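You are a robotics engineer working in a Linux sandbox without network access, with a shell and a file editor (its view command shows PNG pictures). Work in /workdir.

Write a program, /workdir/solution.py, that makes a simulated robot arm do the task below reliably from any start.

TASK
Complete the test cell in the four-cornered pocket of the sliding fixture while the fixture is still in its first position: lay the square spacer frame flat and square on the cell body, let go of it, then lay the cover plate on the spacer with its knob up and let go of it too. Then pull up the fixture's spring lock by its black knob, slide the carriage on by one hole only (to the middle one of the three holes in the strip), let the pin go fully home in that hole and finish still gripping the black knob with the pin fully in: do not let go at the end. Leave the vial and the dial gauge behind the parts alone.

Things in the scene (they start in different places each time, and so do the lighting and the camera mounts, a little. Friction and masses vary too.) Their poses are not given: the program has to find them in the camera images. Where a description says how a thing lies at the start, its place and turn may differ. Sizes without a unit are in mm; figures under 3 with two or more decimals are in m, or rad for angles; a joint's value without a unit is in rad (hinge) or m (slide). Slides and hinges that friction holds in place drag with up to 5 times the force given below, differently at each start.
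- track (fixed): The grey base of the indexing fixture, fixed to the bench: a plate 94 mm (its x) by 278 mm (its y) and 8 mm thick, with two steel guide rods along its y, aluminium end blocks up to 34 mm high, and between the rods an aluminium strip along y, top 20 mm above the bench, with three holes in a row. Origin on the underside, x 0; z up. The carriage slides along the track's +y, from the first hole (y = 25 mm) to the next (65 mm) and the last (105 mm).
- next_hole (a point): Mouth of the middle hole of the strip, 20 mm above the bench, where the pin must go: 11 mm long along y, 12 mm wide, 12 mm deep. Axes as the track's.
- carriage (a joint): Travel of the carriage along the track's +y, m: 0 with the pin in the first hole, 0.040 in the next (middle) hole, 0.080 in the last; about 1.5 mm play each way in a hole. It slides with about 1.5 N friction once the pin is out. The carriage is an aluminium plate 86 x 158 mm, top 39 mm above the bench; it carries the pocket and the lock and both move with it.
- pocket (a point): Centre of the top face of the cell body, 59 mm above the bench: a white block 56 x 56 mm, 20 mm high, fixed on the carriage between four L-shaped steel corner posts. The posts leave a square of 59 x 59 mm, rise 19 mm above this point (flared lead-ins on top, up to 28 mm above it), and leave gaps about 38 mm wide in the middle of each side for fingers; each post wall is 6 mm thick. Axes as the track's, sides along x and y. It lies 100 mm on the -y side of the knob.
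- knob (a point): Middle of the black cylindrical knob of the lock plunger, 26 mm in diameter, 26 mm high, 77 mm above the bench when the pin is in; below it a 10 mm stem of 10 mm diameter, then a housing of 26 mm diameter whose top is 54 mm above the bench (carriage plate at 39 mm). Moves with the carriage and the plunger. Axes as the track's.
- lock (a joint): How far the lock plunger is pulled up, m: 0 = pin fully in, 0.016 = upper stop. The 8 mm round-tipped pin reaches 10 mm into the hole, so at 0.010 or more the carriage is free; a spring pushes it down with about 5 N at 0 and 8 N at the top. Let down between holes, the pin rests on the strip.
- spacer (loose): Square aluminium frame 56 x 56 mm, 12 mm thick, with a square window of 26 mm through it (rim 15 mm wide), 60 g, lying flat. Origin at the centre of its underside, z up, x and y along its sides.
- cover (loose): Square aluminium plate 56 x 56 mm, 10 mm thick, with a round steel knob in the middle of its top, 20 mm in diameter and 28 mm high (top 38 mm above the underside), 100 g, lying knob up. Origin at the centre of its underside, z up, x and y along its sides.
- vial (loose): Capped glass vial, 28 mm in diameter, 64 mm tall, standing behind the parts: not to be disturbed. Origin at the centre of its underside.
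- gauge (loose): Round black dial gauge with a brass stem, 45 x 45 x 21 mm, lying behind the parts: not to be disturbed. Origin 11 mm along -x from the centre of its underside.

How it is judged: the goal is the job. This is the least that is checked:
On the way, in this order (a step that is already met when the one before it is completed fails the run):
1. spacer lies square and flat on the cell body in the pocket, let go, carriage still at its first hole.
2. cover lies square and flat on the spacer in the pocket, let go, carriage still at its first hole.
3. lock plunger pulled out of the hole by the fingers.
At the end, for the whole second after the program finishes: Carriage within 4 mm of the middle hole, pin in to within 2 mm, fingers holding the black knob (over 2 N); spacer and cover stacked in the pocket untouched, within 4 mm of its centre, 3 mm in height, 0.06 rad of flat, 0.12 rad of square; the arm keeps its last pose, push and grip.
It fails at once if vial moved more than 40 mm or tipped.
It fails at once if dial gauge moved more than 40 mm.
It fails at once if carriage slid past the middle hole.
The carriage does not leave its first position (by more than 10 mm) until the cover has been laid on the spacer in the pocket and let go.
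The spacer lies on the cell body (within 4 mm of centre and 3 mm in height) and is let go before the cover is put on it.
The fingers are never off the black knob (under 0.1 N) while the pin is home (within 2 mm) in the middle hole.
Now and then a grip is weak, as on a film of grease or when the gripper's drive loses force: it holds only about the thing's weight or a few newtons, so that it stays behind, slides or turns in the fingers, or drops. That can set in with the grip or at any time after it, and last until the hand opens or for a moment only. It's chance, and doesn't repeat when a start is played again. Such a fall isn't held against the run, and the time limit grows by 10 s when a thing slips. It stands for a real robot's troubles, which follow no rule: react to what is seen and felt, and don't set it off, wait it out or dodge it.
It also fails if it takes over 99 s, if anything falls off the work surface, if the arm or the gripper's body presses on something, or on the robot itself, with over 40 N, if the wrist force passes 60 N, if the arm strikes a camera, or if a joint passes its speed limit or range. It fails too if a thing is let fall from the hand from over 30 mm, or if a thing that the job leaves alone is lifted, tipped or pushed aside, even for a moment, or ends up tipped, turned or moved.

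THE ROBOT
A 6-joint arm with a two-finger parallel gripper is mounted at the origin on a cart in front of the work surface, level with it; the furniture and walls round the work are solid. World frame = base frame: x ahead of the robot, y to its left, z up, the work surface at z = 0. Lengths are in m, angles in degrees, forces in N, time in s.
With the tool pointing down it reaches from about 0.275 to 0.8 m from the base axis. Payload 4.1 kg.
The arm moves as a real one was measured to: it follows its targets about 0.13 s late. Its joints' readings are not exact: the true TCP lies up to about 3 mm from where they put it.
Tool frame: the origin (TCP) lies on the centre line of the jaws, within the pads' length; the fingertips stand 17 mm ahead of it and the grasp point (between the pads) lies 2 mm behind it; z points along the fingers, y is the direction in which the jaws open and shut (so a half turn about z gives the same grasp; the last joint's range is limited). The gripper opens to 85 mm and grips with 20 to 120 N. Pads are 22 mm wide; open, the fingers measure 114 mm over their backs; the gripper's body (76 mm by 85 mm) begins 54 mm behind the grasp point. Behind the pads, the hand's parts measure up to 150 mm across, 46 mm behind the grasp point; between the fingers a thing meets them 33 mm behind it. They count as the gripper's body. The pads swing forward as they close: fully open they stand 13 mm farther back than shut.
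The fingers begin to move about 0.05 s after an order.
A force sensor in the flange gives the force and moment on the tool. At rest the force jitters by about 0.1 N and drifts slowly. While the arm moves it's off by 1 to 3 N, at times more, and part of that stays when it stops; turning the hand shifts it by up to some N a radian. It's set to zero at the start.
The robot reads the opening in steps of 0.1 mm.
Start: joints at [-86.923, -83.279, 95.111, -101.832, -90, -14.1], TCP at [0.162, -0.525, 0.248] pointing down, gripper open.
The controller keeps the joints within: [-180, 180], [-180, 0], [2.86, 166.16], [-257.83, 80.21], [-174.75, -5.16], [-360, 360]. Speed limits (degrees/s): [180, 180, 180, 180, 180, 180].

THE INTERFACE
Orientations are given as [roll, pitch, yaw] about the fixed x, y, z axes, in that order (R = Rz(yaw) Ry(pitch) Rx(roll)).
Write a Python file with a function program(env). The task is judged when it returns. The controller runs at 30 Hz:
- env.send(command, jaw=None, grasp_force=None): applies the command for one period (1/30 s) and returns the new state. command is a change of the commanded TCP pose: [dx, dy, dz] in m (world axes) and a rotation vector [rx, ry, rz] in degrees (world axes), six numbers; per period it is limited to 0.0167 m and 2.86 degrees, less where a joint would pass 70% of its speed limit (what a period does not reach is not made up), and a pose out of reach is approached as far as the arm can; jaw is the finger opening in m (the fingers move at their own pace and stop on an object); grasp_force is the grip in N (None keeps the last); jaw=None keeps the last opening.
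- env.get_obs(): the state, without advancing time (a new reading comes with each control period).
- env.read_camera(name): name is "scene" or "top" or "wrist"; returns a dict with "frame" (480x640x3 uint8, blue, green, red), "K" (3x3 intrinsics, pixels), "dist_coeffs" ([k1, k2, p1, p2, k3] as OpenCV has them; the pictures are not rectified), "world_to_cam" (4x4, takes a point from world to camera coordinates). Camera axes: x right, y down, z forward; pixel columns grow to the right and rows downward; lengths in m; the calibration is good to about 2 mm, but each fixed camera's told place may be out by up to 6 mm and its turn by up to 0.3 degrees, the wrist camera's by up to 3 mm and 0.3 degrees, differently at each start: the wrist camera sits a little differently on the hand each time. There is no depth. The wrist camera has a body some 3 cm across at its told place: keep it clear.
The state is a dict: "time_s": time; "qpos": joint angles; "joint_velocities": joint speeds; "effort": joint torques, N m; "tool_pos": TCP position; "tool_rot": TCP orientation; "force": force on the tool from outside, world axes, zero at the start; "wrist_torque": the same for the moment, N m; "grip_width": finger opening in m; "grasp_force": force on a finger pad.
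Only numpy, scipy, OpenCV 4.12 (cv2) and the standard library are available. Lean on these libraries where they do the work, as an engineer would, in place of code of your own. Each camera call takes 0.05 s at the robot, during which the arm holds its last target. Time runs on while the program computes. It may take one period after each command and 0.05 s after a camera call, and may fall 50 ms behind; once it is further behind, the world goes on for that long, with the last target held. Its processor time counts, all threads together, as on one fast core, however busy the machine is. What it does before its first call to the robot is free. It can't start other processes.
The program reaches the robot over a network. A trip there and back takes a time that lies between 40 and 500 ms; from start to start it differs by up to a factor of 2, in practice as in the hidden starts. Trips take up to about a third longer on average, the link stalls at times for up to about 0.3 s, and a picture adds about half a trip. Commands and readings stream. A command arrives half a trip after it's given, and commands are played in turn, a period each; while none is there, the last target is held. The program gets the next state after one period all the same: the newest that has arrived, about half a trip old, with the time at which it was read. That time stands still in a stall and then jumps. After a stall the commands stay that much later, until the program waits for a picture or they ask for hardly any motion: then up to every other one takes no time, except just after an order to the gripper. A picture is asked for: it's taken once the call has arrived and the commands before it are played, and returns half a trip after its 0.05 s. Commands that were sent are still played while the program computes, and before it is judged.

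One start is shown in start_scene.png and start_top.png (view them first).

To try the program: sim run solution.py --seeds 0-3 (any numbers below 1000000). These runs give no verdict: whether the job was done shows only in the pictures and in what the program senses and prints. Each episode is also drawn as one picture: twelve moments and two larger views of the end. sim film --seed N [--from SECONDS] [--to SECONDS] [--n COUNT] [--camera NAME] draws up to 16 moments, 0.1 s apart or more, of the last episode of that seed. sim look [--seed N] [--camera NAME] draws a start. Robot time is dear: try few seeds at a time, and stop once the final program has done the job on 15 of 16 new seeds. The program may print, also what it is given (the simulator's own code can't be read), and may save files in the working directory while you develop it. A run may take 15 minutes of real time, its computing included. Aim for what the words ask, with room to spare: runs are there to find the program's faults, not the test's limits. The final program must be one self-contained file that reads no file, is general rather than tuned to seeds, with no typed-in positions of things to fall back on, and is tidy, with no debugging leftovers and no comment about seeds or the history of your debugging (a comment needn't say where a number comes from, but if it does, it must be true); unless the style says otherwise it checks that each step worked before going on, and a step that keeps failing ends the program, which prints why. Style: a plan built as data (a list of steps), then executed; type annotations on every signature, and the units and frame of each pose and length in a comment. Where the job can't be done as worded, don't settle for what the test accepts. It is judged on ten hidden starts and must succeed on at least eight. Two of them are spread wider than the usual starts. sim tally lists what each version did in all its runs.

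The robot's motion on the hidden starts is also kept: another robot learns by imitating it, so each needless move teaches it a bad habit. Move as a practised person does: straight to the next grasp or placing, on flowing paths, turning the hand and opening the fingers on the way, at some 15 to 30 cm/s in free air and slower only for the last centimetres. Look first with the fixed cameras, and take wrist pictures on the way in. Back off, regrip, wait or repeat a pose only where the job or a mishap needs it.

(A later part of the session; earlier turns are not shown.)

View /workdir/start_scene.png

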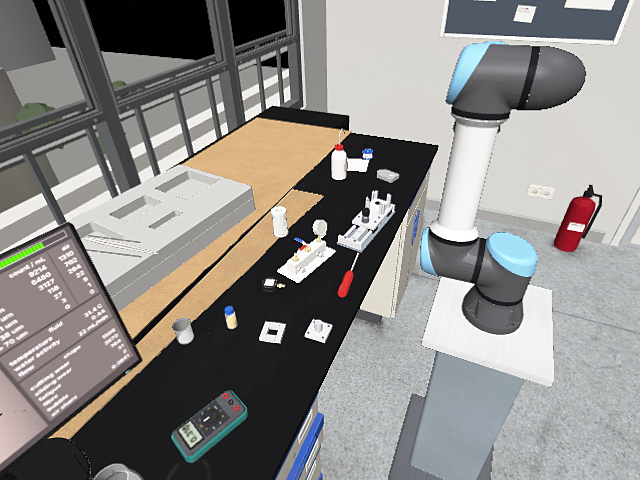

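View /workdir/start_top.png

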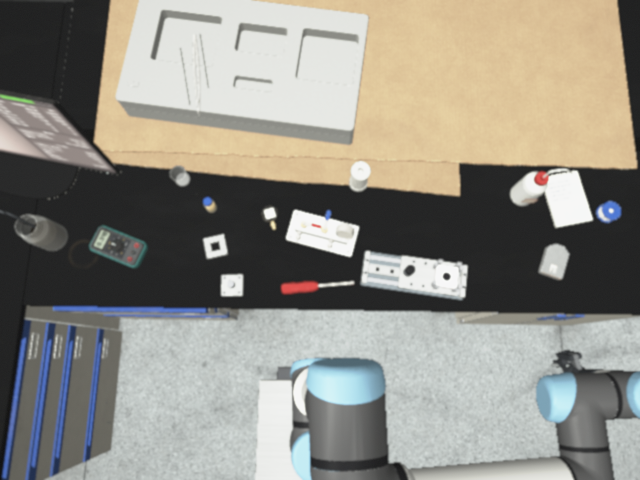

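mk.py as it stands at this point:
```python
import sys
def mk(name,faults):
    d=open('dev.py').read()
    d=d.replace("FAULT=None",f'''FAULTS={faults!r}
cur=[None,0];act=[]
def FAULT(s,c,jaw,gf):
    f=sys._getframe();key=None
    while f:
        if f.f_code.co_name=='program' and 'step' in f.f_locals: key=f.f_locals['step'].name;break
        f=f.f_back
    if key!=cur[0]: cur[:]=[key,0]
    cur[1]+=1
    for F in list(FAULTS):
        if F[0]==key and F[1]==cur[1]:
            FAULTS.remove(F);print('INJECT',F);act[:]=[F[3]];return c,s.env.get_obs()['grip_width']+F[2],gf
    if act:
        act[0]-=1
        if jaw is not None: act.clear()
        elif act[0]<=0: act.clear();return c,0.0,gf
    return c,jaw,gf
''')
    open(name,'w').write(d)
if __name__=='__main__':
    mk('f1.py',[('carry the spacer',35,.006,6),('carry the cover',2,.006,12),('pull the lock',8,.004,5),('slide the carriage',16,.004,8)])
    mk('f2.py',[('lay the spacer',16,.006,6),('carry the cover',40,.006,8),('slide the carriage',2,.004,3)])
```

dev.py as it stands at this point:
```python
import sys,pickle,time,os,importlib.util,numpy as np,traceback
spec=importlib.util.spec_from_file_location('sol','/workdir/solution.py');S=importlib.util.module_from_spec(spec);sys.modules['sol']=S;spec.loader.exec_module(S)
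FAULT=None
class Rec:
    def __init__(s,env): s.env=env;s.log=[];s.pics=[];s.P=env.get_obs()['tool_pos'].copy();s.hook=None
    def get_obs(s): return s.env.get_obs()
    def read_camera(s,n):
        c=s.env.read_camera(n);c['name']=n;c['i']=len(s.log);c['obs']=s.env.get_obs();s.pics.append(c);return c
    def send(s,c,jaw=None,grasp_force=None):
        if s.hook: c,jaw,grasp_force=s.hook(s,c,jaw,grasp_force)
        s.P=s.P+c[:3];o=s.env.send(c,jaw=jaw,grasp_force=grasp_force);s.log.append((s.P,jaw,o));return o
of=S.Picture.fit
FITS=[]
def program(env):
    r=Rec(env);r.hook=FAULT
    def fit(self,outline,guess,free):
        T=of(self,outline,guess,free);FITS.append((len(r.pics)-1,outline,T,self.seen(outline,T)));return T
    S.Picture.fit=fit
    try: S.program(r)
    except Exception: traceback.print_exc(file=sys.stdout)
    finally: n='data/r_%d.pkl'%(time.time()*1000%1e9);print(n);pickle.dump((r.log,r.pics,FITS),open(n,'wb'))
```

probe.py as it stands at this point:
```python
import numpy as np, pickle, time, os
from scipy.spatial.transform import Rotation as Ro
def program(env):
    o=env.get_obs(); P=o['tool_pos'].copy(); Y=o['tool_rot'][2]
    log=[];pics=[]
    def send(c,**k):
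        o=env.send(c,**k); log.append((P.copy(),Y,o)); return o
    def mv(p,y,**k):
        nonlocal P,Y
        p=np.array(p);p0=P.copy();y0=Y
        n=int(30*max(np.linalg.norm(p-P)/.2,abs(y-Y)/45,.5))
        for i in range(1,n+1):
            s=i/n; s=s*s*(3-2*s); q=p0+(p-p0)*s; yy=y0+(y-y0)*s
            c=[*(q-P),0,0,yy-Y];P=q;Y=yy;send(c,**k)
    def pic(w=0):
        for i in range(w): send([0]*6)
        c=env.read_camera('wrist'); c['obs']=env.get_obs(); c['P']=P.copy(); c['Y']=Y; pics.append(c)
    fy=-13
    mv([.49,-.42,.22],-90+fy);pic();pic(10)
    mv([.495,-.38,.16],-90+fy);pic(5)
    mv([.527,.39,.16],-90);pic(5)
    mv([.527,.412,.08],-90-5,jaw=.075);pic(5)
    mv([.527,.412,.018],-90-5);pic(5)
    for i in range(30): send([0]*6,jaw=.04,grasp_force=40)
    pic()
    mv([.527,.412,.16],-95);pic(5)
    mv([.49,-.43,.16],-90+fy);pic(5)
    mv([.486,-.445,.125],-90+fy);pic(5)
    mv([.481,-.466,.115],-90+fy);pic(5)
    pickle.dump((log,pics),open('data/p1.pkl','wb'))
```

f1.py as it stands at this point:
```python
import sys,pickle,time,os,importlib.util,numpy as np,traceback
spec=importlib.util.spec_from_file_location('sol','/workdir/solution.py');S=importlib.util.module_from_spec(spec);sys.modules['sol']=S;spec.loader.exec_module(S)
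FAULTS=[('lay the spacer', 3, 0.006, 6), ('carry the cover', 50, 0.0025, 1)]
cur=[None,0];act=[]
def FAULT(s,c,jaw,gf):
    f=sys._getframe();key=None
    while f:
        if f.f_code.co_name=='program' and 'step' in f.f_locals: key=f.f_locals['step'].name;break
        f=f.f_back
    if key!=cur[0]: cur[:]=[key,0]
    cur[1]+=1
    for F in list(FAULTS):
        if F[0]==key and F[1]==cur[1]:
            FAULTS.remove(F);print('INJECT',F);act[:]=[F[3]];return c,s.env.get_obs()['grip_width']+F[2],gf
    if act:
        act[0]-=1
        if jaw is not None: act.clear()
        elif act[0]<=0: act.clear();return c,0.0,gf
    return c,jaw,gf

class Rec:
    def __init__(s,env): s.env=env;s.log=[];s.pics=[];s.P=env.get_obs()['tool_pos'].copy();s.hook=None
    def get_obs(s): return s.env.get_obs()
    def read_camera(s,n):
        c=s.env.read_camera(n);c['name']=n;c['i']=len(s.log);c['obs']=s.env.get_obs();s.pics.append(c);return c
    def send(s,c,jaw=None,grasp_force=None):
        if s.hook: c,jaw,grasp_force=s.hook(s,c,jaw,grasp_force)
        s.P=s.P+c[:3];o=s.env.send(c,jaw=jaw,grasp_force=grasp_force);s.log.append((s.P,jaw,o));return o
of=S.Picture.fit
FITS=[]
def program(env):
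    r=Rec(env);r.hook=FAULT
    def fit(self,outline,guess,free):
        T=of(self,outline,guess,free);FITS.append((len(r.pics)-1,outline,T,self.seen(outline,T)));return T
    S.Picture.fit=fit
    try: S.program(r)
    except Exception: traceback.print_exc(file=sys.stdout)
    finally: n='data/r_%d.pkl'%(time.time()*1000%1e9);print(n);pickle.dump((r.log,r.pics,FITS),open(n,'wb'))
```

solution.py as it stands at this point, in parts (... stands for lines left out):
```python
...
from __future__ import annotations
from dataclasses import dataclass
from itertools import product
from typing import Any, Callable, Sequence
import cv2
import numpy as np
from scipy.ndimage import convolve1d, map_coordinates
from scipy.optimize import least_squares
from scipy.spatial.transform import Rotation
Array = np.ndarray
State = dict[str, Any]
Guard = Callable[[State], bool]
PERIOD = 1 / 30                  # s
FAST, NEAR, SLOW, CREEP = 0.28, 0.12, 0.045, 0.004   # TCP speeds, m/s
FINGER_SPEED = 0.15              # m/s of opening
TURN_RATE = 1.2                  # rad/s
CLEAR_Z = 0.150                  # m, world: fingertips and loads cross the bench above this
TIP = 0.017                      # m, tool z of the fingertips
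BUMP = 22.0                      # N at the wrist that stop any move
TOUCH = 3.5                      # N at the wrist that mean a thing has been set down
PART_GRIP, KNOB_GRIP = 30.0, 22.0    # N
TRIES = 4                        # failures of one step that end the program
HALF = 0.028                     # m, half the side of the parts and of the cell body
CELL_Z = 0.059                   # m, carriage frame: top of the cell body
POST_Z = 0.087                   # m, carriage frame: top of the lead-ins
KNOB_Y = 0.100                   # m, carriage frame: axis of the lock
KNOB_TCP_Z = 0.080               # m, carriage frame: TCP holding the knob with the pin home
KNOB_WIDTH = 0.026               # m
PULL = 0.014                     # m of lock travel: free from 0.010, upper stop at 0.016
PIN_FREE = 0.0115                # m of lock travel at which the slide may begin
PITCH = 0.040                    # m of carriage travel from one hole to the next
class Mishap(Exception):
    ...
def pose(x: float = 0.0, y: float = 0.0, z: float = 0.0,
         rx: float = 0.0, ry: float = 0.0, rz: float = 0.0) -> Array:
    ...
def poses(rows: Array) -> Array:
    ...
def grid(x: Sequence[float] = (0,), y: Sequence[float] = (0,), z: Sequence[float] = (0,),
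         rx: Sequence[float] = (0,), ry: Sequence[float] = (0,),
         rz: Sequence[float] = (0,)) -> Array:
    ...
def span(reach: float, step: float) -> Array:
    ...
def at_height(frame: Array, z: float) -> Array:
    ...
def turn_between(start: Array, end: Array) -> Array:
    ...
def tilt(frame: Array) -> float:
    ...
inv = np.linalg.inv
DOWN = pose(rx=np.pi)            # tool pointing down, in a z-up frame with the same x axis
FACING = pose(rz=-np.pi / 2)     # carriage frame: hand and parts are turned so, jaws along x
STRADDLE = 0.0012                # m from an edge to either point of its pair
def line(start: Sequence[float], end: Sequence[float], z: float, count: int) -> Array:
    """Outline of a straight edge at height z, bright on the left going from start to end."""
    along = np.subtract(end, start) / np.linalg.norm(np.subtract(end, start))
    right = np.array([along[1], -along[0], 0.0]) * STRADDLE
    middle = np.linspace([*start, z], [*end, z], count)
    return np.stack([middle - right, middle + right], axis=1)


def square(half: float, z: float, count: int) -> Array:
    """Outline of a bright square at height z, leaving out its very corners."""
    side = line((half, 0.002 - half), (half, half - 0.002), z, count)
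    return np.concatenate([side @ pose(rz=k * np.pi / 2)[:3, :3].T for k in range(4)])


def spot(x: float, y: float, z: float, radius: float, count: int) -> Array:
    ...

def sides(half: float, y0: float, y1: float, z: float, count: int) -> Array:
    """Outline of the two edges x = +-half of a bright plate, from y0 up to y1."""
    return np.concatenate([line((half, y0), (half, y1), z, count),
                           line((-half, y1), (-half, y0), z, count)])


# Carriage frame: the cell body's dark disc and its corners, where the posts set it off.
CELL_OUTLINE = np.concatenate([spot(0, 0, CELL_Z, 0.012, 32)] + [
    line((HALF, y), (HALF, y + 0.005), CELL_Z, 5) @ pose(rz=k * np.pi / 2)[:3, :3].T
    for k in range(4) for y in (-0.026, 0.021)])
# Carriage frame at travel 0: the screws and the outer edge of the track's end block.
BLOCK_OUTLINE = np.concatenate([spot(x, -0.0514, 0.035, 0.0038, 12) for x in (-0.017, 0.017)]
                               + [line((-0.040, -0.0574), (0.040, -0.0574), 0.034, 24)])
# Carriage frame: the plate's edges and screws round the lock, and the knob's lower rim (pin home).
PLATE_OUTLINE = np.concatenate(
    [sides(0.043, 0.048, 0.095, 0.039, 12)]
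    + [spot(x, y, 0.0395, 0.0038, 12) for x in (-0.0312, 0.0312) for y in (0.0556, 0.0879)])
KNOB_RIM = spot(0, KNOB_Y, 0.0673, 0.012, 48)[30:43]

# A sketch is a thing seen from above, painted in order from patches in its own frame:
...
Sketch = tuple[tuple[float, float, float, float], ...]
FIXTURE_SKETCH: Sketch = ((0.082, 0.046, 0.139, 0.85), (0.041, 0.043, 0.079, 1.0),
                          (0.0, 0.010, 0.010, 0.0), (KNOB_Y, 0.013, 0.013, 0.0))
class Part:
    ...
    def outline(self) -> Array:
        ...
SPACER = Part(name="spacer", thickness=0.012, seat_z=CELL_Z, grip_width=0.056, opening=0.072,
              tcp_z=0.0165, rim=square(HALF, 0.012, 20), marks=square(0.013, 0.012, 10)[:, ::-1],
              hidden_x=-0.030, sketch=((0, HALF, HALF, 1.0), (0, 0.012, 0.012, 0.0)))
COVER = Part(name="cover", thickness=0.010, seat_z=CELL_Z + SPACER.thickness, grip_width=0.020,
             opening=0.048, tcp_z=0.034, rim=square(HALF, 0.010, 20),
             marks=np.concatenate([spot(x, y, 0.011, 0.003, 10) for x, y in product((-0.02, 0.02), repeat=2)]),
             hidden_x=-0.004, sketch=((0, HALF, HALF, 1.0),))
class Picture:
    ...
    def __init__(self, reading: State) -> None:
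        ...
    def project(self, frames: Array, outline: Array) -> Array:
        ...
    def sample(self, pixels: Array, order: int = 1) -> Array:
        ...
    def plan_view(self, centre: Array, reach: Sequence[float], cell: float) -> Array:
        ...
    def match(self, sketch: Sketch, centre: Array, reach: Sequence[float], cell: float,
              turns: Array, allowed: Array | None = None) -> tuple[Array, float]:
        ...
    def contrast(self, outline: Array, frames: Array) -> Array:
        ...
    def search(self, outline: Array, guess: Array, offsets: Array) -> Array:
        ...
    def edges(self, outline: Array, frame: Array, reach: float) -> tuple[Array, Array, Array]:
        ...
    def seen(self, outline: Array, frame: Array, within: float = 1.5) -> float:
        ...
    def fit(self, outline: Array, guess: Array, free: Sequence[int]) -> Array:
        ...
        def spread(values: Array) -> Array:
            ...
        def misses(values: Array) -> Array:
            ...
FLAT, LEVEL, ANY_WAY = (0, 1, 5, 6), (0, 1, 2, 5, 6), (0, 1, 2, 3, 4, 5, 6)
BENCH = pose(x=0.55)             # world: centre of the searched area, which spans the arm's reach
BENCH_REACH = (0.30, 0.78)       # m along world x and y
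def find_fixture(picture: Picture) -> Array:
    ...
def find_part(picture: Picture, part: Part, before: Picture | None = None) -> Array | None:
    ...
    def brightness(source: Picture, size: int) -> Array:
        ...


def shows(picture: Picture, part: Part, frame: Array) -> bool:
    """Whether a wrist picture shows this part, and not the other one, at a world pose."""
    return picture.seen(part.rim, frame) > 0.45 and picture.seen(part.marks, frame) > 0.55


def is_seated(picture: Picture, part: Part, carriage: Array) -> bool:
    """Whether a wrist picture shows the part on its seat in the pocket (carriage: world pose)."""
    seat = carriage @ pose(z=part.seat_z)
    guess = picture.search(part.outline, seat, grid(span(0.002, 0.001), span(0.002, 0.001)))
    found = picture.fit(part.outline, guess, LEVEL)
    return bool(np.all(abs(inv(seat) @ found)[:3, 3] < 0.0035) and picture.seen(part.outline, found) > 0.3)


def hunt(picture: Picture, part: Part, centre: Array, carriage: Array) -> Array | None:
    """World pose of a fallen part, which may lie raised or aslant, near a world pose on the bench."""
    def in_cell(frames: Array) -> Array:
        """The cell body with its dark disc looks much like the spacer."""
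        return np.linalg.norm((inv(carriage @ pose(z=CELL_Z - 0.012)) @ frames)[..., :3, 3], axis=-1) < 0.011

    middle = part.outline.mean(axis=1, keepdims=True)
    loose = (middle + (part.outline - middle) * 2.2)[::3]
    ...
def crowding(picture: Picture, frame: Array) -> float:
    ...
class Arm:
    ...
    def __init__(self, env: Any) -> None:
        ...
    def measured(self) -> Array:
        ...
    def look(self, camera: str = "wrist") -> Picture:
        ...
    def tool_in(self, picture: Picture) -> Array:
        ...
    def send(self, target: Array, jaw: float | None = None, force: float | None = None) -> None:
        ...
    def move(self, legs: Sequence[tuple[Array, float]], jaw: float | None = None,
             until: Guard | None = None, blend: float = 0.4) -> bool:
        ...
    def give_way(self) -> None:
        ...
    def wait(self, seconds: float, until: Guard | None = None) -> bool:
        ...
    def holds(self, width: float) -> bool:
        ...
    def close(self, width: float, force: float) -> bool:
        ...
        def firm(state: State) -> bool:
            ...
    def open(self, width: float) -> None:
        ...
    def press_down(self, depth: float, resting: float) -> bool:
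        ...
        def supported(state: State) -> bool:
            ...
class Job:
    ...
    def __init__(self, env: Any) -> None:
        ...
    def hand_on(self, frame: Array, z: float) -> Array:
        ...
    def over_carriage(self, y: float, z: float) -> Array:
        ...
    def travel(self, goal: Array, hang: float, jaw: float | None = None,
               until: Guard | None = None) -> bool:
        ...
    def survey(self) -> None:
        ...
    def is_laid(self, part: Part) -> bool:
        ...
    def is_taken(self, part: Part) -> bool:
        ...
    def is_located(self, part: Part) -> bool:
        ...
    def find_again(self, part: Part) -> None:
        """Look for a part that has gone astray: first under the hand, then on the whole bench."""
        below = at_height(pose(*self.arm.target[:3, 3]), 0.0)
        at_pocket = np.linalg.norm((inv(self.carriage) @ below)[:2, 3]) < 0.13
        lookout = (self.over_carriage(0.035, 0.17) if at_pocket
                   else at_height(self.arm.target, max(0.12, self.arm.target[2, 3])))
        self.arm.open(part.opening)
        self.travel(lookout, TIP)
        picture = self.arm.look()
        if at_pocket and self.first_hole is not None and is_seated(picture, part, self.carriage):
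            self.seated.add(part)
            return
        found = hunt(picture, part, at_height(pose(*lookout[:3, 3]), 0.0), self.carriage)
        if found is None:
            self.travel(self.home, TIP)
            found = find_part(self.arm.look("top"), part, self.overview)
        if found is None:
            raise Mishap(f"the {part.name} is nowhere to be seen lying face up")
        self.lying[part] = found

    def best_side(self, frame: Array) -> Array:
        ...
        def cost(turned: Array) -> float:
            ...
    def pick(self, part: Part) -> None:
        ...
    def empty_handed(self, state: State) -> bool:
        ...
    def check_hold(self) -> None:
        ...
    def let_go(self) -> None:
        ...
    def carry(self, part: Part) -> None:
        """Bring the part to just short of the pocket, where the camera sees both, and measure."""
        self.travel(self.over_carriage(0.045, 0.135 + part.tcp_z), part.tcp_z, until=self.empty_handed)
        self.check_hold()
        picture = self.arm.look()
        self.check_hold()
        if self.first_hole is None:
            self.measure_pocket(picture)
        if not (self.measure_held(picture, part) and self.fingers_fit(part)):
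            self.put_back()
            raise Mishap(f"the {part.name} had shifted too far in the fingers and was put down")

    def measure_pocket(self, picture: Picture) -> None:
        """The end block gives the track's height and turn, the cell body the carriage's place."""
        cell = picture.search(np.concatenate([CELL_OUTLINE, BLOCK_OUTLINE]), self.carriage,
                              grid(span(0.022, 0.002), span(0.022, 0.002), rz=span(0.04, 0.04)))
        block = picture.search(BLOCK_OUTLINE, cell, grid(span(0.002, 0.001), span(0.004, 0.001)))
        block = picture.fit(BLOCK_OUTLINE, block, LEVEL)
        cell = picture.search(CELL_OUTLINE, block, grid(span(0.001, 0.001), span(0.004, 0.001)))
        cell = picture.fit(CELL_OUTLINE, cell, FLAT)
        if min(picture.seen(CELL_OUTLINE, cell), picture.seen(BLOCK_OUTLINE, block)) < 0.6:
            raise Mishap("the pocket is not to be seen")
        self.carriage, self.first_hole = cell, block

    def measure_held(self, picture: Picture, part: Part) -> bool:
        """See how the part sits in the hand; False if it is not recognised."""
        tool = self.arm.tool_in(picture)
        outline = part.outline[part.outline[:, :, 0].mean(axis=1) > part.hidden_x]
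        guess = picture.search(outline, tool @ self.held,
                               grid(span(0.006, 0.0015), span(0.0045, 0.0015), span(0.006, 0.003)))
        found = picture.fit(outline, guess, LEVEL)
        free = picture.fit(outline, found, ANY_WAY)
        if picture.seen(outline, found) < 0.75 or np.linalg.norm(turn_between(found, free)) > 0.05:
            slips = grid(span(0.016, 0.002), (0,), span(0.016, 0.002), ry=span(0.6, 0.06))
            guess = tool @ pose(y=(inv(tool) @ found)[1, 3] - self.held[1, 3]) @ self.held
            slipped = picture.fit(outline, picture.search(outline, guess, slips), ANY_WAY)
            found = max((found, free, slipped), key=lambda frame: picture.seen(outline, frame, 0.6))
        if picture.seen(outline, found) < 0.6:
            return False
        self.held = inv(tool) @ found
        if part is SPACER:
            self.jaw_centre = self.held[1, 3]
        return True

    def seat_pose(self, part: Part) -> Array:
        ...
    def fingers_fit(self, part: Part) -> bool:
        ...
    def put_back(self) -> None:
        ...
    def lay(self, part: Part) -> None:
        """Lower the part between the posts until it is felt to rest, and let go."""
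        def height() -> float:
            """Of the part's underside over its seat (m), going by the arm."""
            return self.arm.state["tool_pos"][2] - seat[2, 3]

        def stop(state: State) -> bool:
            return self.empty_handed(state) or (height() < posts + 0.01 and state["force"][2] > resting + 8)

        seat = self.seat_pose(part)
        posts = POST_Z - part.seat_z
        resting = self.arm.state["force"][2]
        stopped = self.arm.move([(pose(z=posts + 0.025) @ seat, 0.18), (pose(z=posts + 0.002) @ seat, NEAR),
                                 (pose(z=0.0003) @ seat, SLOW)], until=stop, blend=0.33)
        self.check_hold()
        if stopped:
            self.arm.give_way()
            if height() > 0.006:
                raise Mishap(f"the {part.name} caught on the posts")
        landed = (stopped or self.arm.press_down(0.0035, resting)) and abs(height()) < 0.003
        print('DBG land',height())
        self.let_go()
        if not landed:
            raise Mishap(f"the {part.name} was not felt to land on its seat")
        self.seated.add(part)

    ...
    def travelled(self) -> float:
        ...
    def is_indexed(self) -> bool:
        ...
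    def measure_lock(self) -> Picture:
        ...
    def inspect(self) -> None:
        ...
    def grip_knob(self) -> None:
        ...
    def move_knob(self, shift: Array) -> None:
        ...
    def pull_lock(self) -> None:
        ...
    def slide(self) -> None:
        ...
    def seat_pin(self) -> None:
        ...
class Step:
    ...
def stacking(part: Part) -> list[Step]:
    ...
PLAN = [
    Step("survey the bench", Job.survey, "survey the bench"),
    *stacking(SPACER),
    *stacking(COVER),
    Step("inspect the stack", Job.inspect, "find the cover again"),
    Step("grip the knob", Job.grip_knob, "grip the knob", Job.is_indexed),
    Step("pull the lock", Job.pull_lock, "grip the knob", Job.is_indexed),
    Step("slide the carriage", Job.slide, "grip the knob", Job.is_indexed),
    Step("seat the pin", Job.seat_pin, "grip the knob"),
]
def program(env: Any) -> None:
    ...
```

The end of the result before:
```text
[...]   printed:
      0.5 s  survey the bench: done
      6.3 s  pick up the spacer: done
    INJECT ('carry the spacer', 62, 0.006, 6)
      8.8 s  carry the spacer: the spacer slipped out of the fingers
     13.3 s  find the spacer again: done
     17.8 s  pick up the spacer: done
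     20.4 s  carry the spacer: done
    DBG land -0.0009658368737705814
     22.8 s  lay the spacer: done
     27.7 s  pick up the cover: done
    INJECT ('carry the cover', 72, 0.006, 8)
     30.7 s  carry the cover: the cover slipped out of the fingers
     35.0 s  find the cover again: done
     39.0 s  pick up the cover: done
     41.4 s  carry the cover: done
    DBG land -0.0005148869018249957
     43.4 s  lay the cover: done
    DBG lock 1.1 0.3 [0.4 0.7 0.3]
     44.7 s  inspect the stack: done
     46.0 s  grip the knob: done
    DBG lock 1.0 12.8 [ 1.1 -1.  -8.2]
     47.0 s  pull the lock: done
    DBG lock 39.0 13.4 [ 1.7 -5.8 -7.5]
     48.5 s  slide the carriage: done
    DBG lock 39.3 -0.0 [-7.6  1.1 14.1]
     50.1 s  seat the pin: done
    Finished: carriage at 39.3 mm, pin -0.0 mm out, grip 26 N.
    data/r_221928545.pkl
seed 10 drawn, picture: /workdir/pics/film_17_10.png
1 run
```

```bash
cd /workdir; python3 - <<'E'
import subprocess,cv2,numpy as np
R=[]
for f,k in (('221854969',1),('221888414',1),('221928545',0)):
    subprocess.run(['python3','show.py',f'data/r_{f}.pkl']);i=cv2.imread('m.png')
    T=[i[r*640:(r+1)*640,c*480:(c+1)*480] for r in range(i.shape[0]//640) for c in range(4)]
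    R.append(np.hstack([T[j] for j in {'221854969':(2,4,5,6),'221888414':(1,3,4,5),'221928545':(1,3,6,8)}[f]]))
cv2.imwrite('m.png',np.vstack(R))
E
```

View /workdir/m.png

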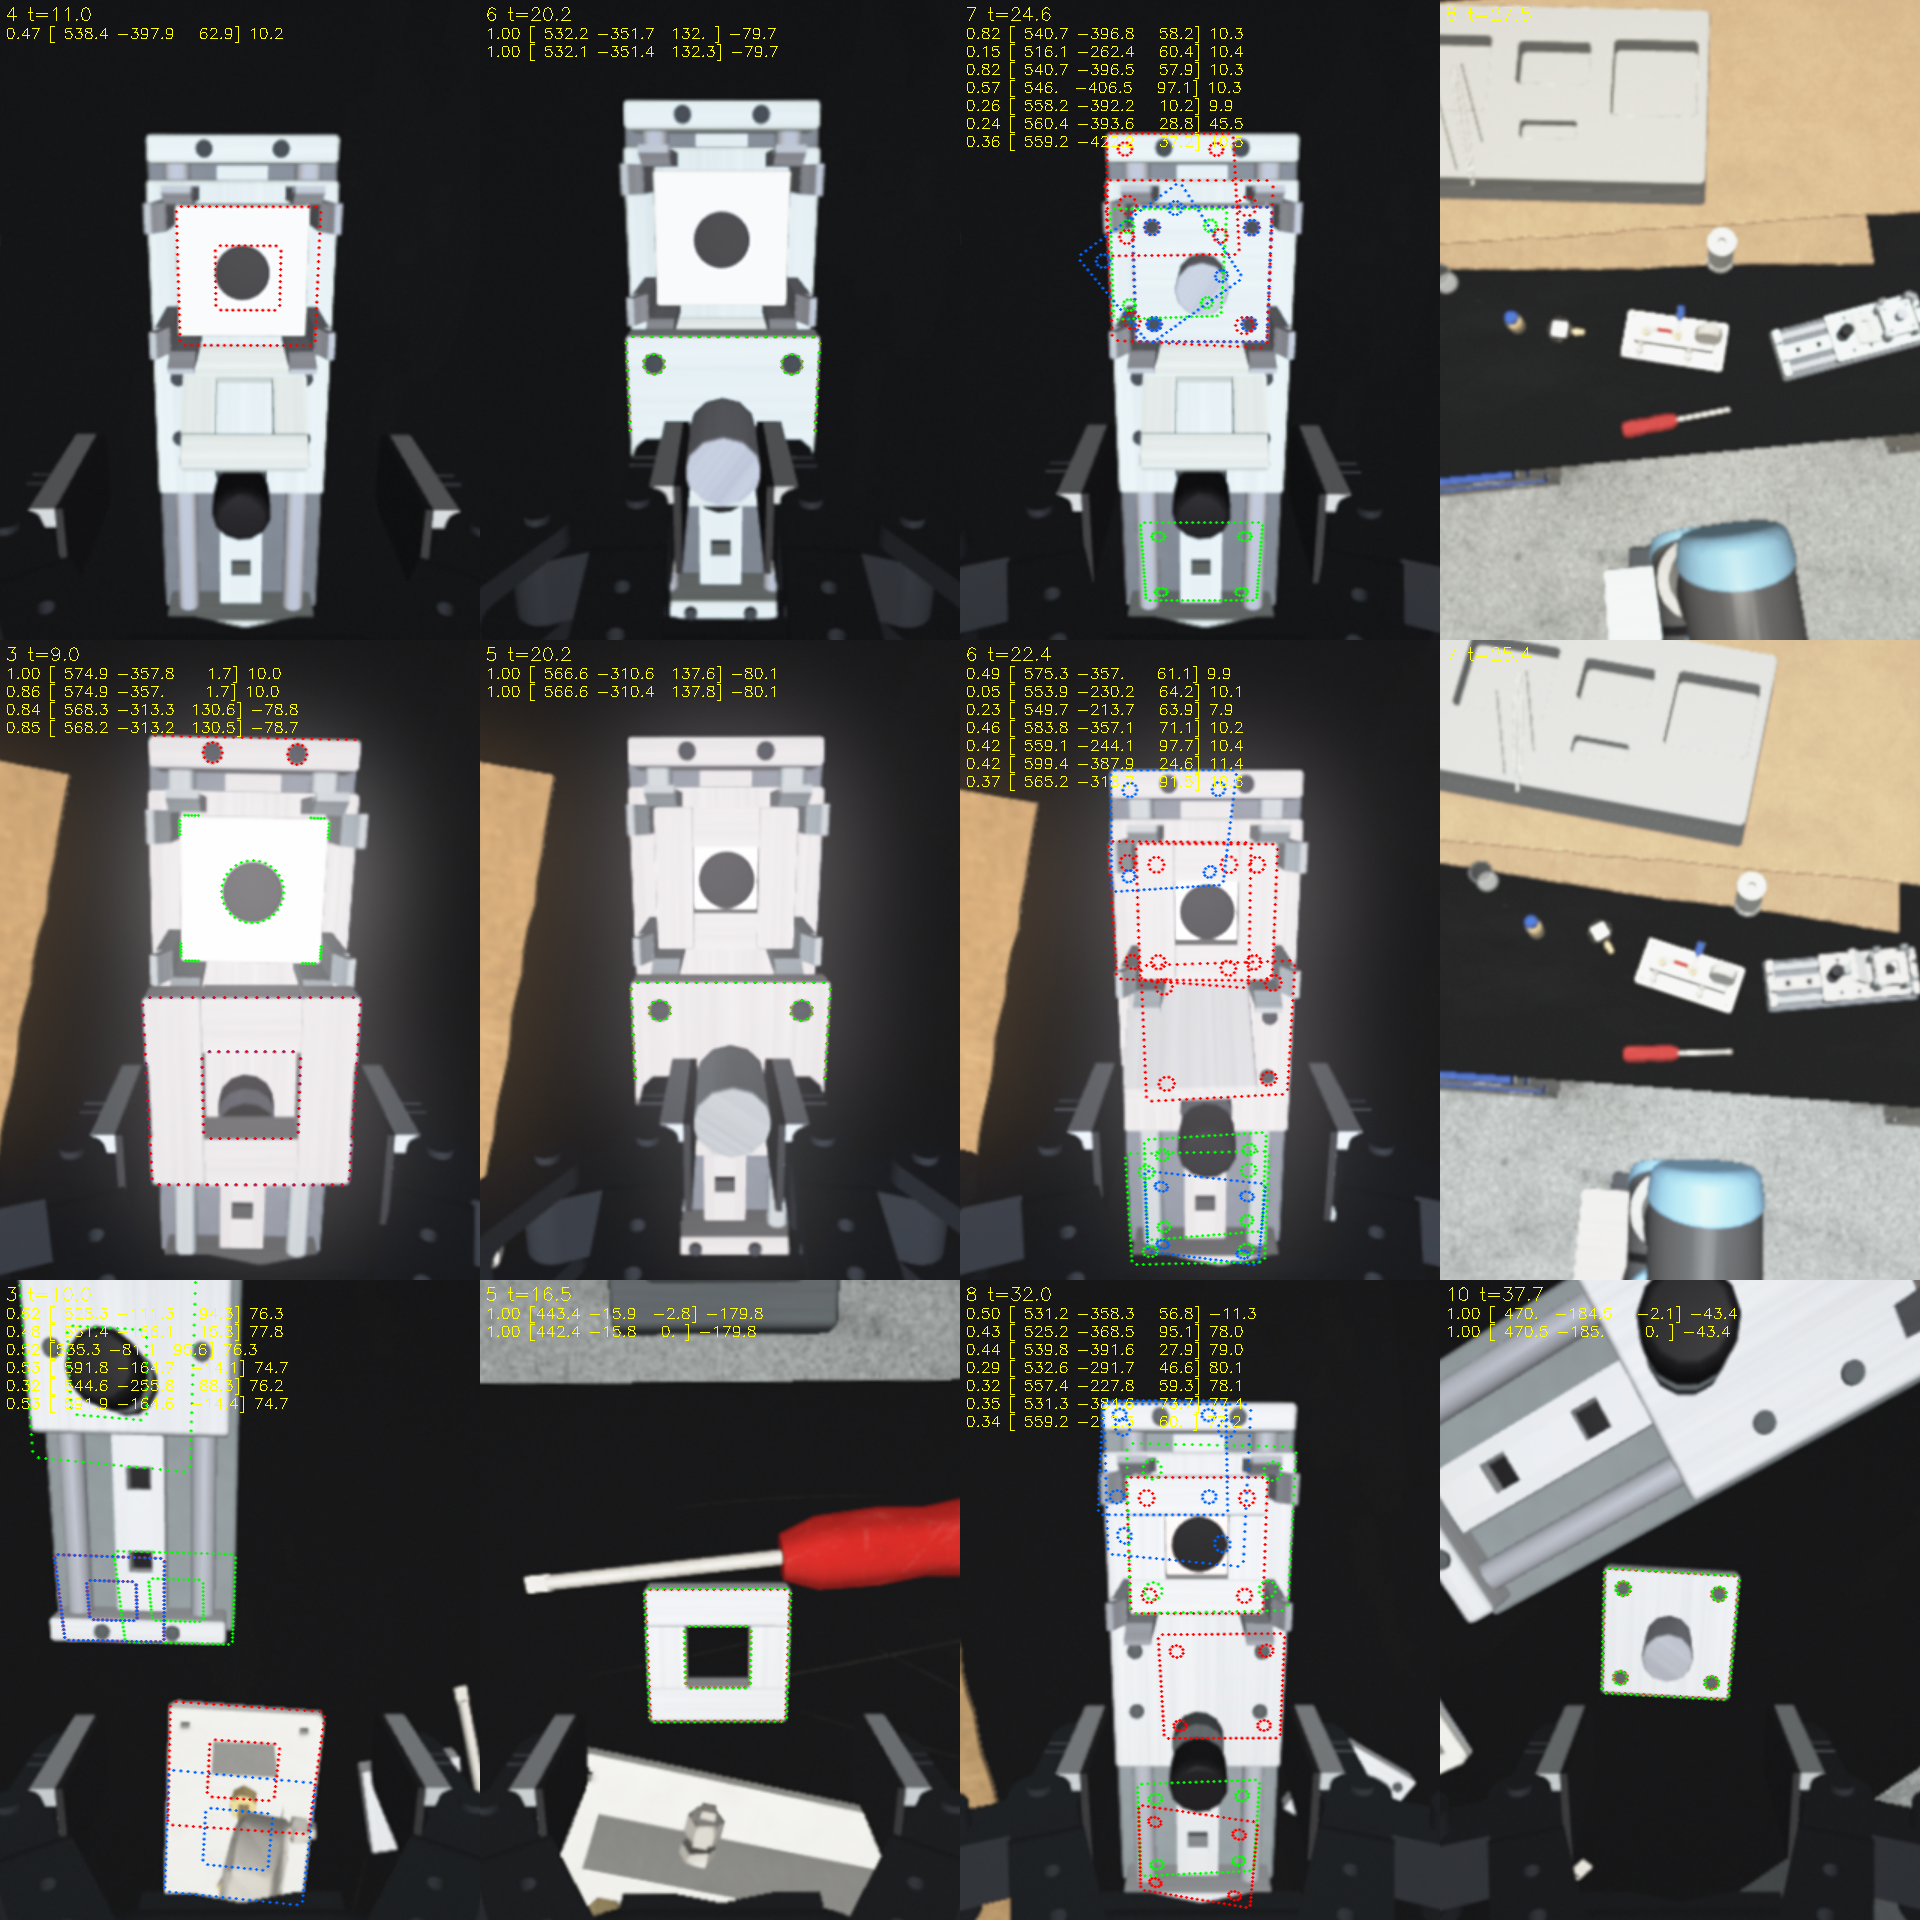

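```bash
cd /workdir; python3 - <<'E'
s=open('solution.py').read()
def rep(a,b):
    global s
    assert s.count(a)==1,(a,s.count(a)); s=s.replace(a,b)
a=s.index("# Carriage frame: the cell body's dark");b=s.index("# Carriage frame at travel 0")
s=s[:a]+'''# Carriage frame: the edge of the cell body that a part held over it leaves in view.
CELL_EDGE = line((-0.024, -HALF), (0.024, -HALF), CELL_Z, 16)
'''+s[b:]
a=s.index("def square(");b=s.index("def spot(")
s=s[:a]+'''def square(half: float, z: float, count: int, gap: float = 0.0) -> Array:
    """Outline of a bright square at height z, less its very corners and +-gap about mid-side."""
    side = line((half, 0.002 - half), (half, half - 0.002), z, count)
    side = side[abs(side[:, 0, 1]) >= gap]
    return np.concatenate([side @ pose(rz=k * np.pi / 2)[:3, :3].T for k in range(4)])


'''+s[b:]
a=s.index("    def measure_pocket(");b=s.index("    def measure_held(")
s=s[:a]+'''    def measure_pocket(self, picture: Picture) -> None:
        """The end block gives the track's pose, the cell body the carriage's place on it."""
        block = picture.search(np.concatenate([BLOCK_OUTLINE, CELL_EDGE[::2]]), self.carriage,
                               grid(span(0.022, 0.0015), span(0.022, 0.0015), rz=span(0.04, 0.04)))
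        block = picture.search(BLOCK_OUTLINE, block,
                               grid(span(0.002, 0.001), span(0.003, 0.001), rz=span(0.04, 0.02)))
        block = picture.fit(BLOCK_OUTLINE, block, LEVEL)
        if picture.seen(BLOCK_OUTLINE, block) < 0.7:
            raise Mishap("the track's end block is not to be seen")
        cell = picture.fit(CELL_EDGE, picture.search(CELL_EDGE, block, grid(y=span(0.002, 0.001))), (1,))
        self.carriage = cell
        if picture.seen(CELL_EDGE, cell) < 0.6:
            self.carriage = block
            raise Mishap("the cell body is not to be seen")
        self.first_hole = block

'''+s[b:]
a=s.index("def is_seated(");b=s.index("def hunt(")
s=s[:a]+'''def is_seated(picture: Picture, part: Part, carriage: Array) -> bool:
    """Whether a wrist picture shows the part on its seat in the pocket (carriage: world pose)."""
    seat = carriage @ pose(z=part.seat_z)
    corners = square(HALF, part.thickness, 44, gap=0.020)      # these stand out against the posts
    outline = np.concatenate([corners, part.marks]) if part is COVER else corners
    guess = picture.search(outline, seat, grid(span(0.002, 0.0005), span(0.002, 0.0005), span(0.012, 0.003)))
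    found = picture.fit(outline, guess, (0, 1, 2, 5))
    return bool(np.all(abs(inv(seat) @ found)[:3, 3] < 0.004) and picture.seen(outline, found, 1.0) > 0.7)


'''+s[b:]
rep('''        """Bring the part to just short of the pocket, where the camera sees both, and measure."""
        self.travel(self.over_carriage(0.045, 0.135 + part.tcp_z), part.tcp_z, until=self.empty_handed)
''','''        """Bring the part over the pocket, where the camera sees both, and measure."""
        above = self.over_carriage(0.004 if self.first_hole is None else 0.0, POST_Z + 0.025 + part.tcp_z)
        self.travel(above, part.tcp_z, until=self.empty_handed)
''')
rep('''self.arm.move([(pose(z=posts + 0.025) @ seat, 0.18), (pose(z=posts + 0.002) @ seat, NEAR),
                                 (pose(z=0.0003) @ seat, SLOW)], until=stop, blend=0.33)''','''self.arm.move([(pose(z=posts + 0.007) @ seat, NEAR), (pose(z=0.0003) @ seat, SLOW)],
                                until=stop, blend=0.33)''')
rep("below = at_height(pose(*self.arm.target[:3, 3]), 0.0)","below = pose(*self.arm.state[\"tool_pos\"][:2])")
rep("else at_height(self.arm.target, max(0.12, self.arm.target[2, 3])))","else self.hand_on(below @ facing, max(0.12, self.arm.target[2, 3])))")
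rep("        at_pocket = np.linalg","        facing = pose(rz=np.arctan2(self.arm.target[1, 0], self.arm.target[0, 0]))\n        at_pocket = np.linalg")
rep("[:2, 3]) < 0.13","[:2, 3]) < 0.09")
rep("at_height(pose(*lookout[:3, 3]), 0.0)","pose(*lookout[:2, 3])")
open('solution.py','w').write(s)
E
cat > off.py <<'E'
from solution import *
import pickle,time,glob
np.set_printoptions(precision=2,suppress=True,linewidth=200)
def f(T): return (T[:3,3]*1000,round(float(np.degrees(np.arctan2(T[1,0],T[0,0]))),2))
log,p=pickle.load(open('data/p1.pkl','rb'));d=pickle.load(open(glob.glob('data/s_*')[0],'rb'))
for k in (8,9,10):
    j=Job.__new__(Job);j.carriage=find_fixture(Picture(d['top']));j.measure_pocket(Picture(p[k]));print(f(j.carriage),j.travelled()*1e3)
of=Picture.fit;last=[]
def fit(s,o,g,fr):
    T=of(s,o,g,fr);last[:]=[round(T[2,3]*1e3,1),round(s.seen(o,T,1.),2)];return T
Picture.fit=fit
for fn in sorted(glob.glob('data/r_*')):
    log,pics,fits=pickle.load(open(fn,'rb'));j=Job.__new__(Job);j.first_hole=None;c0=find_fixture(Picture(pics[1]));print(fn,end=' ')
    for k,c in enumerate(pics):
        if k<3 or c['name']!='wrist':continue
        P=Picture(c);rel=(inv(c0)@pose(*c['obs']['tool_pos']))[:3,3]
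        if np.hypot(*rel[:2])>.09 or rel[2]<.12: continue
        if j.first_hole is None: j.carriage=c0;j.measure_pocket(P);print(f(j.carriage),round(j.travelled()*1e3,2))
        print('    ',k,round(c['obs']['grip_width'],3),[(is_seated(P,q,j.carriage),*map(float,last)) for q in (SPACER,COVER)])
E
OMP_NUM_THREADS=1 python3 off.py
```

```text
(array([ 481.69, -459.  ,    0.88]), -16.04) 0.16087788036744932
(array([ 481.31, -459.45,    3.44]), -16.04) -0.1169628596377481
(array([ 481.03, -459.14,    1.39]), -15.94) -0.31425329036177674
data/r_221303281.pkl (array([ 482.03, -458.65,    0.7 ]), -16.09) 0.55
     3 0.055 [(False, 46.7, 0.75), (False, 55.9, 0.36)]
data/r_221375520.pkl (array([ 546.21, -339.42,    0.49]), 15.98) 0.56
     3 0.055 [(False, 48.4, 1.0), (False, 50.3, 0.5)]
     5 0.019 [(True, 58.6, 1.0), (False, 60.6, 0.5)]
data/r_221581813.pkl (array([ 500.94, -450.8 ,   -0.64]), -7.02) 0.11
     3 0.055 [(False, 49.1, 1.0), (False, 51.1, 0.5)]
     5 0.019 [(True, 59.3, 1.0), (False, 61.4, 0.5)]
     6 0.048 [(False, 66.9, 1.0), (True, 69.1, 1.0)]
data/r_221582755.pkl (array([ 560.34, -393.15,    1.61]), 3.35) 1.7
     3 0.055 [(False, 47.8, 1.0), (False, 49.8, 0.5)]
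     5 0.019 [(True, 59.0, 0.78), (False, 61.0, 0.39)]
     6 0.048 [(False, 68.7, 1.0), (True, 70.9, 1.0)]
data/r_221594782.pkl (array([ 483.21, -437.19,   -0.34]), -13.64) 1.07
     3 0.055 [(False, 47.3, 0.78), (False, 49.3, 0.38)]
     4 0.072 [(True, 56.9, 1.0), (False, 58.9, 0.5)]
data/r_221695167.pkl (array([ 539.04, -358.03,   -1.89]), -13.83) 1.77
     3 0.055 [(False, 45.1, 0.75), (False, 46.9, 0.38)]
     5 0.019 [(True, 57.7, 1.0), (False, 59.7, 0.5)]
     6 0.048 [(False, 65.6, 1.0), (True, 67.8, 1.0)]
data/r_221695901.pkl (array([ 502.7 , -390.78,    1.68]), -3.8) 0.14
     3 0.055 [(False, 48.9, 0.8), (False, 50.7, 0.41)]
     5 0.019 [(True, 60.8, 0.8), (False, 62.9, 0.4)]
     6 0.048 [(False, 70.0, 1.0), (True, 72.3, 1.0)]
data/r_221696493.pkl (array([ 483.21, -437.19,   -0.39]), -13.64) 1.07
     3 0.055 [(False, 47.2, 0.78), (False, 49.3, 0.38)]
     5 0.019 [(True, 57.8, 0.82), (False, 59.9, 0.41)]
     6 0.048 [(False, 67.1, 1.0), (True, 69.4, 1.0)]
data/r_221699199.pkl (array([ 456.72, -454.79,    0.64]), -8.77) -0.18
     3 0.055 [(False, 51.1, 0.93), (False, 53.1, 0.46)]
     5 0.019 [(True, 60.6, 1.0), (False, 62.6, 0.5)]
     6 0.048 [(False, 68.7, 1.0), (True, 70.8, 1.0)]
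data/r_221757188.pkl (array([ 502.7 , -390.8 ,    2.24]), -3.78) 0.07
     5 0.055 [(False, 51.8, 0.5), (False, 50.5, 0.44)]
     9 0.019 [(True, 61.2, 1.0), (False, 63.2, 0.5)]
     10 0.048 [(False, 69.9, 1.0), (True, 72.1, 1.0)]
data/r_221794319.pkl (array([ 456.72, -454.79,    0.64]), -8.77) -0.17
     3 0.055 [(False, 51.1, 0.93), (False, 53.1, 0.46)]
     4 0.072 [(True, 59.4, 1.0), (False, 61.4, 0.5)]
     8 0.019 [(True, 59.1, 1.0), (False, 61.1, 0.5)]
     9 0.048 [(False, 69.0, 1.0), (True, 71.1, 1.0)]
data/r_221854969.pkl (array([ 540.44, -396.99,    0.83]), 10.33) 0.3
     3 0.055 [(False, 50.4, 0.68), (False, 49.1, 0.49)]
     4 0.072 [(False, 47.0, 1.0), (False, 48.8, 0.5)]
     6 0.018 [(False, 47.8, 0.75), (False, 49.8, 0.38)]
     7 0.048 [(True, 57.2, 1.0), (False, 59.1, 1.0)]
data/r_221888414.pkl (array([ 574.68, -356.4 ,    1.75]), 10.04) 1.47
     3 0.054 [(False, 48.4, 0.75), (False, 50.6, 0.38)]
     5 0.019 [(True, 59.3, 1.0), (False, 61.3, 0.5)]
     6 0.048 [(True, 59.5, 1.0), (False, 61.5, 0.5)]
data/r_221928545.pkl (array([ 530.56, -357.48,   -1.09]), -11.5) 1.73
     6 0.055 [(False, 45.7, 0.75), (False, 47.1, 0.38)]
     8 0.048 [(True, 56.7, 1.0), (False, 58.7, 0.5)]
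     11 0.019 [(True, 57.3, 1.0), (False, 59.3, 0.5)]
     12 0.048 [(False, 66.3, 1.0), (True, 68.7, 1.0)]
```

```bash
cd /workdir; sed -i 's/CELL_EDGE = line((-0.024, -HALF), (0.024, -HALF), CELL_Z, 16)/CELL_EDGE = line((-0.024, -0.0275), (0.024, -0.0275), CELL_Z, 16)/' solution.py; cat > off.py <<'E'
from solution import *
import solution as S
import pickle,time,glob
np.set_printoptions(precision=2,suppress=True,linewidth=200)
def f(T): return (T[:3,3]*1000,round(float(np.degrees(np.arctan2(T[1,0],T[0,0]))),2))
log,p=pickle.load(open('data/p1.pkl','rb'));d=pickle.load(open(glob.glob('data/s_*')[0],'rb'))
B2=np.concatenate([BLOCK_OUTLINE,sides(.043,-.055,-.048,.034,6)])
for k in (1,2,8,9,10):
    j=Job.__new__(Job);j.carriage=find_fixture(Picture(d['top']));P=Picture(p[k]);j.measure_pocket(P);T=j.first_hole;print(f(T))
    for o in (BLOCK_OUTLINE,B2):
      for dz in (-.003,.003):
        U=P.fit(o,pose(z=dz)@T,LEVEL);print('  ',f(U),f(P.fit(o,U,LEVEL)))
    px,n,fo=P.edges(B2,U,2);print(((px-P.project(U,B2).mean(1))*n).sum(1))
E
OMP_NUM_THREADS=1 python3 off.py
```

```text
(array([ 482.14, -459.13,    1.27]), -16.05)
   (array([ 482.14, -459.13,    1.27]), -16.05) (array([ 482.14, -459.13,    1.27]), -16.05)
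   (array([ 482.14, -459.13,    1.27]), -16.05) (array([ 482.14, -459.13,    1.27]), -16.05)
   (array([ 482.1 , -459.23,   -0.07]), -16.05) (array([ 482.11, -459.23,    0.05]), -16.05)
   (array([ 482.09, -459.23,   -0.08]), -16.05) (array([ 482.11, -459.23,    0.05]), -16.05)
[ 0.18  0.47  0.19  0.1   0.14 -0.26  0.31 -0.08 -0.11  0.39 -0.01  0.32  0.09  0.02  0.29  0.33  0.02  0.36  0.39  0.12  0.16  0.1  -0.13 -0.36  0.27 -0.04 -0.1   0.07  0.25 -0.05 -0.05  0.29  0.05
 -0.08 -0.12  0.25  0.04 -0.11 -0.12  0.1   0.26 -0.01 -0.15  0.26  0.01 -0.11 -0.15  0.26  0.22 -0.    0.23 -0.07  0.11 -0.01 -0.05 -0.04  0.01  0.35  0.11 -0.07]
(array([ 482.1 , -459.12,    0.85]), -16.1)
   (array([ 482.09, -459.09,    0.99]), -16.1) (array([ 482.08, -459.08,    1.  ]), -16.08)
   (array([ 482.08, -459.13,    0.82]), -16.08) (array([ 482.08, -459.06,    1.06]), -16.08)
   (array([ 482.05, -459.12,    0.82]), -16.09) (array([ 482.01, -459.15,    0.67]), -16.08)
   (array([ 482.03, -459.15,    0.7 ]), -16.08) (array([ 482.07, -459.11,    0.86]), -16.09)
[ 0.38  0.24  0.42  0.48  0.14 -0.08 -0.12 -0.53 -0.77 -0.35 -0.31 -0.2  -0.39 -0.31  0.18  0.28  0.43  0.31  0.26 -0.14 -0.38 -0.2  -0.92 -0.65 -0.56 -0.54 -0.59 -0.15 -0.49 -0.59 -0.08 -0.43 -0.57
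 -0.19 -0.55 -0.32 -0.23 -0.56 -0.15 -0.45 -0.51 -0.24 -0.84 -0.68 -0.36 -0.69 -0.49 -0.24 -0.23 -0.19 -0.21 -0.24 -0.21 -0.41 -0.37 -0.1  -0.21 -0.46 -0.32 -0.18]
(array([ 481.65, -459.16,    0.88]), -16.04)
   (array([ 481.64, -459.16,    0.82]), -16.04) (array([ 481.64, -459.16,    0.87]), -16.03)
   (array([ 481.64, -459.16,    0.87]), -16.03) (array([ 481.64, -459.16,    0.87]), -16.04)
   (array([ 481.64, -459.2 ,    0.15]), -16.04) (array([ 481.64, -459.2 ,    0.15]), -16.04)
   (array([ 481.64, -459.2 ,    0.16]), -16.04) (array([ 481.64, -459.2 ,    0.15]), -16.04)
[ 0.12  0.29  0.12  0.1  -0.02 -0.15 -0.09 -0.21 -0.37 -0.08  0.02  0.   -0.03 -0.22  0.02  0.04  0.3   0.13  0.14  0.1  -0.24 -0.09 -0.05 -0.07 -0.14 -0.05 -0.1  -0.13 -0.04 -0.08 -0.11 -0.09 -0.13
 -0.17 -0.2  -0.28 -0.14 -0.25 -0.29 -0.19 -0.13 -0.09 -0.1  -0.12  0.08 -0.07 -0.09 -0.09 -0.28 -0.05 -0.06 -0.14  0.08 -0.05 -0.09 -0.1  -0.18 -0.31  0.03 -0.17]
(array([ 481.35, -459.34,    3.44]), -16.04)
   (array([ 481.38, -459.36,    3.49]), -16.08) (array([ 481.38, -459.36,    3.49]), -16.09)
   (array([ 481.35, -459.34,    3.45]), -16.04) (array([ 481.34, -459.34,    3.44]), -16.04)
   (array([ 481.36, -459.41,   -0.42]), -16.15) (array([ 481.36, -459.41,   -0.43]), -16.15)
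   (array([ 481.36, -459.41,   -0.42]), -16.14) (array([ 481.36, -459.41,   -0.43]), -16.15)
[ 0.23 -0.14 -0.15 -0.47 -0.85 -0.87 -0.55 -0.1   0.09  0.29  0.63  0.59 -0.36 -0.48 -0.8  -0.57 -0.36 -0.04  0.09  0.45  0.62  0.59  0.48  0.2  -0.23  0.76  0.56  0.34  0.43  0.66  0.07  0.44  0.4
  0.12  0.25  0.4   0.09  0.33  0.36  0.24  0.47  0.19  0.49  0.36  0.8   0.46  0.53  0.11  0.1   0.15  0.17  0.16  0.12  0.14  0.2   0.06 -0.12  0.01  0.26 -0.11]
(array([ 481.11, -458.84,    1.39]), -15.94)
   (array([ 481.11, -458.84,    1.39]), -15.95) (array([ 481.11, -458.83,    1.37]), -15.94)
   (array([ 481.11, -458.84,    1.39]), -15.94) (array([ 481.11, -458.83,    1.37]), -15.94)
   (array([ 481.21, -458.8 ,    0.67]), -15.96) (array([ 481.21, -458.8 ,    0.67]), -15.96)
   (array([ 481.21, -458.8 ,    0.66]), -15.96) (array([ 481.21, -458.8 ,    0.67]), -15.96)
[ 0.32  0.42  0.15  0.06 -0.37 -0.33 -0.46 -0.43 -0.41 -0.11 -0.05  0.02 -0.09 -0.   -0.08  0.05  0.08  0.07  0.02 -0.13 -0.21 -0.25 -0.48 -0.15 -0.11 -0.26 -0.38 -0.13 -0.3  -0.31 -0.11 -0.32 -0.3
 -0.1  -0.33 -0.25 -0.1  -0.34 -0.3  -0.09 -0.33 -0.16 -0.12 -0.29 -0.33 -0.14 -0.37 -0.47 -0.1  -0.11 -0.13 -0.08 -0.11 -0.22 -0.54 -0.51 -0.14 -0.49 -0.51 -0.12]
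```

```bash
cd /workdir; python3 - <<'E'
s=open('solution.py').read()
a=s.index("# Carriage frame at travel 0");b=s.index("# Carriage frame: the plate's")
s=s[:a]+'''# Carriage frame at travel 0: the screws and the outer edges of the track's end block.
BLOCK_OUTLINE = np.concatenate(
    [line((-0.040, -0.0574), (0.040, -0.0574), 0.034, 20), sides(0.043, -0.055, -0.048, 0.034, 8)]
    + [spot(x, -0.0514, 0.035, 0.0038, 12) for x in (-0.017, 0.017)])
'''+s[b:]
open('solution.py','w').write(s)
from mk import mk
mk('f1.py',[('lay the spacer',1,.006,6),('lay the cover',1,.006,8)])
E
sim run f1.py --seeds 8,11; sim run dev.py --seeds 12,13
```

```text
seed 8: stopped at 21.42 s: the force at the wrist passed 60 N (21.42 s, 0.19 s of it while the program computed)
  peaks (forces smoothed over 0.04 s; joint_speed as a share of its limit): {'wrist_N': 60.5, 'joint_speed': 0.32}
  printed:
      0.5 s  survey the bench: done
      5.6 s  pick up the spacer: done
      9.3 s  carry the spacer: done
    INJECT ('lay the spacer', 1, 0.006, 6)
      9.9 s  lay the spacer: the spacer slipped out of the fingers
     11.3 s  find the spacer again: done
     16.3 s  pick up the cover: done
     20.7 s  carry the cover: done
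    INJECT ('lay the cover', 1, 0.006, 8)
     21.2 s  lay the cover: the cover slipped out of the fingers
    data/r_222031807.pkl
seed 11: ran (26.62 s, 3.38 s of it while the program computed)
  peaks (forces smoothed over 0.04 s; joint_speed as a share of its limit): {'wrist_N': 13.84, 'joint_speed': 0.32}
  printed:
      0.4 s  survey the bench: done
      5.5 s  pick up the spacer: done
      6.0 s  carry the spacer: the spacer slipped out of the fingers
      7.2 s  find the spacer again: done
      9.9 s  pick up the spacer: done
     13.7 s  carry the spacer: done
    INJECT ('lay the spacer', 1, 0.006, 6)
     14.1 s  lay the spacer: the spacer slipped out of the fingers
     18.1 s  find the spacer again: the spacer is nowhere to be seen lying face up
     20.4 s  find the spacer again: the spacer is nowhere to be seen lying face up
     23.0 s  find the spacer again: the spacer is nowhere to be seen lying face up
     25.3 s  find the spacer again: the spacer is nowhere to be seen lying face up
    Giving up: 'find the spacer again' failed 4 times, last because the spacer is nowhere to be seen lying face up.
    data/r_222040764.pkl
seed 8 drawn, picture: /workdir/pics/film_19_8.png
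seed 11 drawn, picture: /workdir/pics/film_19_11.png
2 run
seed 12: ran (40.44 s, 1.24 s of it while the program computed)
  peaks (forces smoothed over 0.04 s; joint_speed as a share of its limit): {'wrist_N': 25.26, 'joint_speed': 0.24}
  printed:
      0.6 s  survey the bench: done
      6.6 s  pick up the spacer: done
      7.2 s  carry the spacer: the spacer slipped out of the fingers
      8.4 s  find the spacer again: done
     11.3 s  pick up the spacer: done
     15.3 s  carry the spacer: done
    DBG land 6.012478553640843e-06
     17.3 s  lay the spacer: done
     22.0 s  pick up the cover: done
     22.7 s  carry the cover: the cover slipped out of the fingers
     23.9 s  find the cover again: done
     26.9 s  pick up the cover: done
     30.4 s  carry the cover: done
    DBG land 0.00045023045140733797
     32.1 s  lay the cover: done
    DBG lock 1.1 0.2 [-0.9  0.8  0.1]
     33.4 s  inspect the stack: done
     34.7 s  grip the knob: done
    DBG lock 1.0 13.1 [-0.  -0.8 -7.7]
     35.8 s  pull the lock: done
    DBG lock 39.1 13.5 [-0.8 -6.7 -7.5]
     37.4 s  slide the carriage: done
    DBG lock 39.5 -0.1 [-12.5   2.9  23.3]
     39.0 s  seat the pin: done
    Finished: carriage at 39.5 mm, pin -0.1 mm out, grip 27 N.
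    data/r_222078296.pkl
seed 13: ran (29.48 s, 0.12 s of it while the program computed)
  peaks (forces smoothed over 0.04 s; joint_speed as a share of its limit): {'wrist_N': 22.66, 'joint_speed': 0.25}
  printed:
      0.4 s  survey the bench: done
      5.8 s  pick up the spacer: done
      9.5 s  carry the spacer: done
    DBG land -0.0001917658257355459
     11.4 s  lay the spacer: done
     16.5 s  pick up the cover: done
     20.5 s  carry the cover: done
    DBG land 0.0026719183942147673
     21.9 s  lay the cover: done
    DBG lock 0.9 0.2 [ 1.5  1.7 -0.6]
     23.1 s  inspect the stack: done
     24.3 s  grip the knob: done
    DBG lock 1.0 13.3 [ 5.5 -1.7 -7.8]
     25.2 s  pull the lock: done
    DBG lock 39.4 13.7 [ 6.4 -4.6 -7.4]
     26.7 s  slide the carriage: done
    DBG lock 39.7 -0.0 [-0.6  1.8 11.7]
     28.1 s  seat the pin: done
    Finished: carriage at 39.7 mm, pin -0.0 mm out, grip 26 N.
    data/r_222064436.pkl
seed 12 drawn, picture: /workdir/pics/film_21_12.png
seed 13 drawn, picture: /workdir/pics/film_21_13.png
2 run
```

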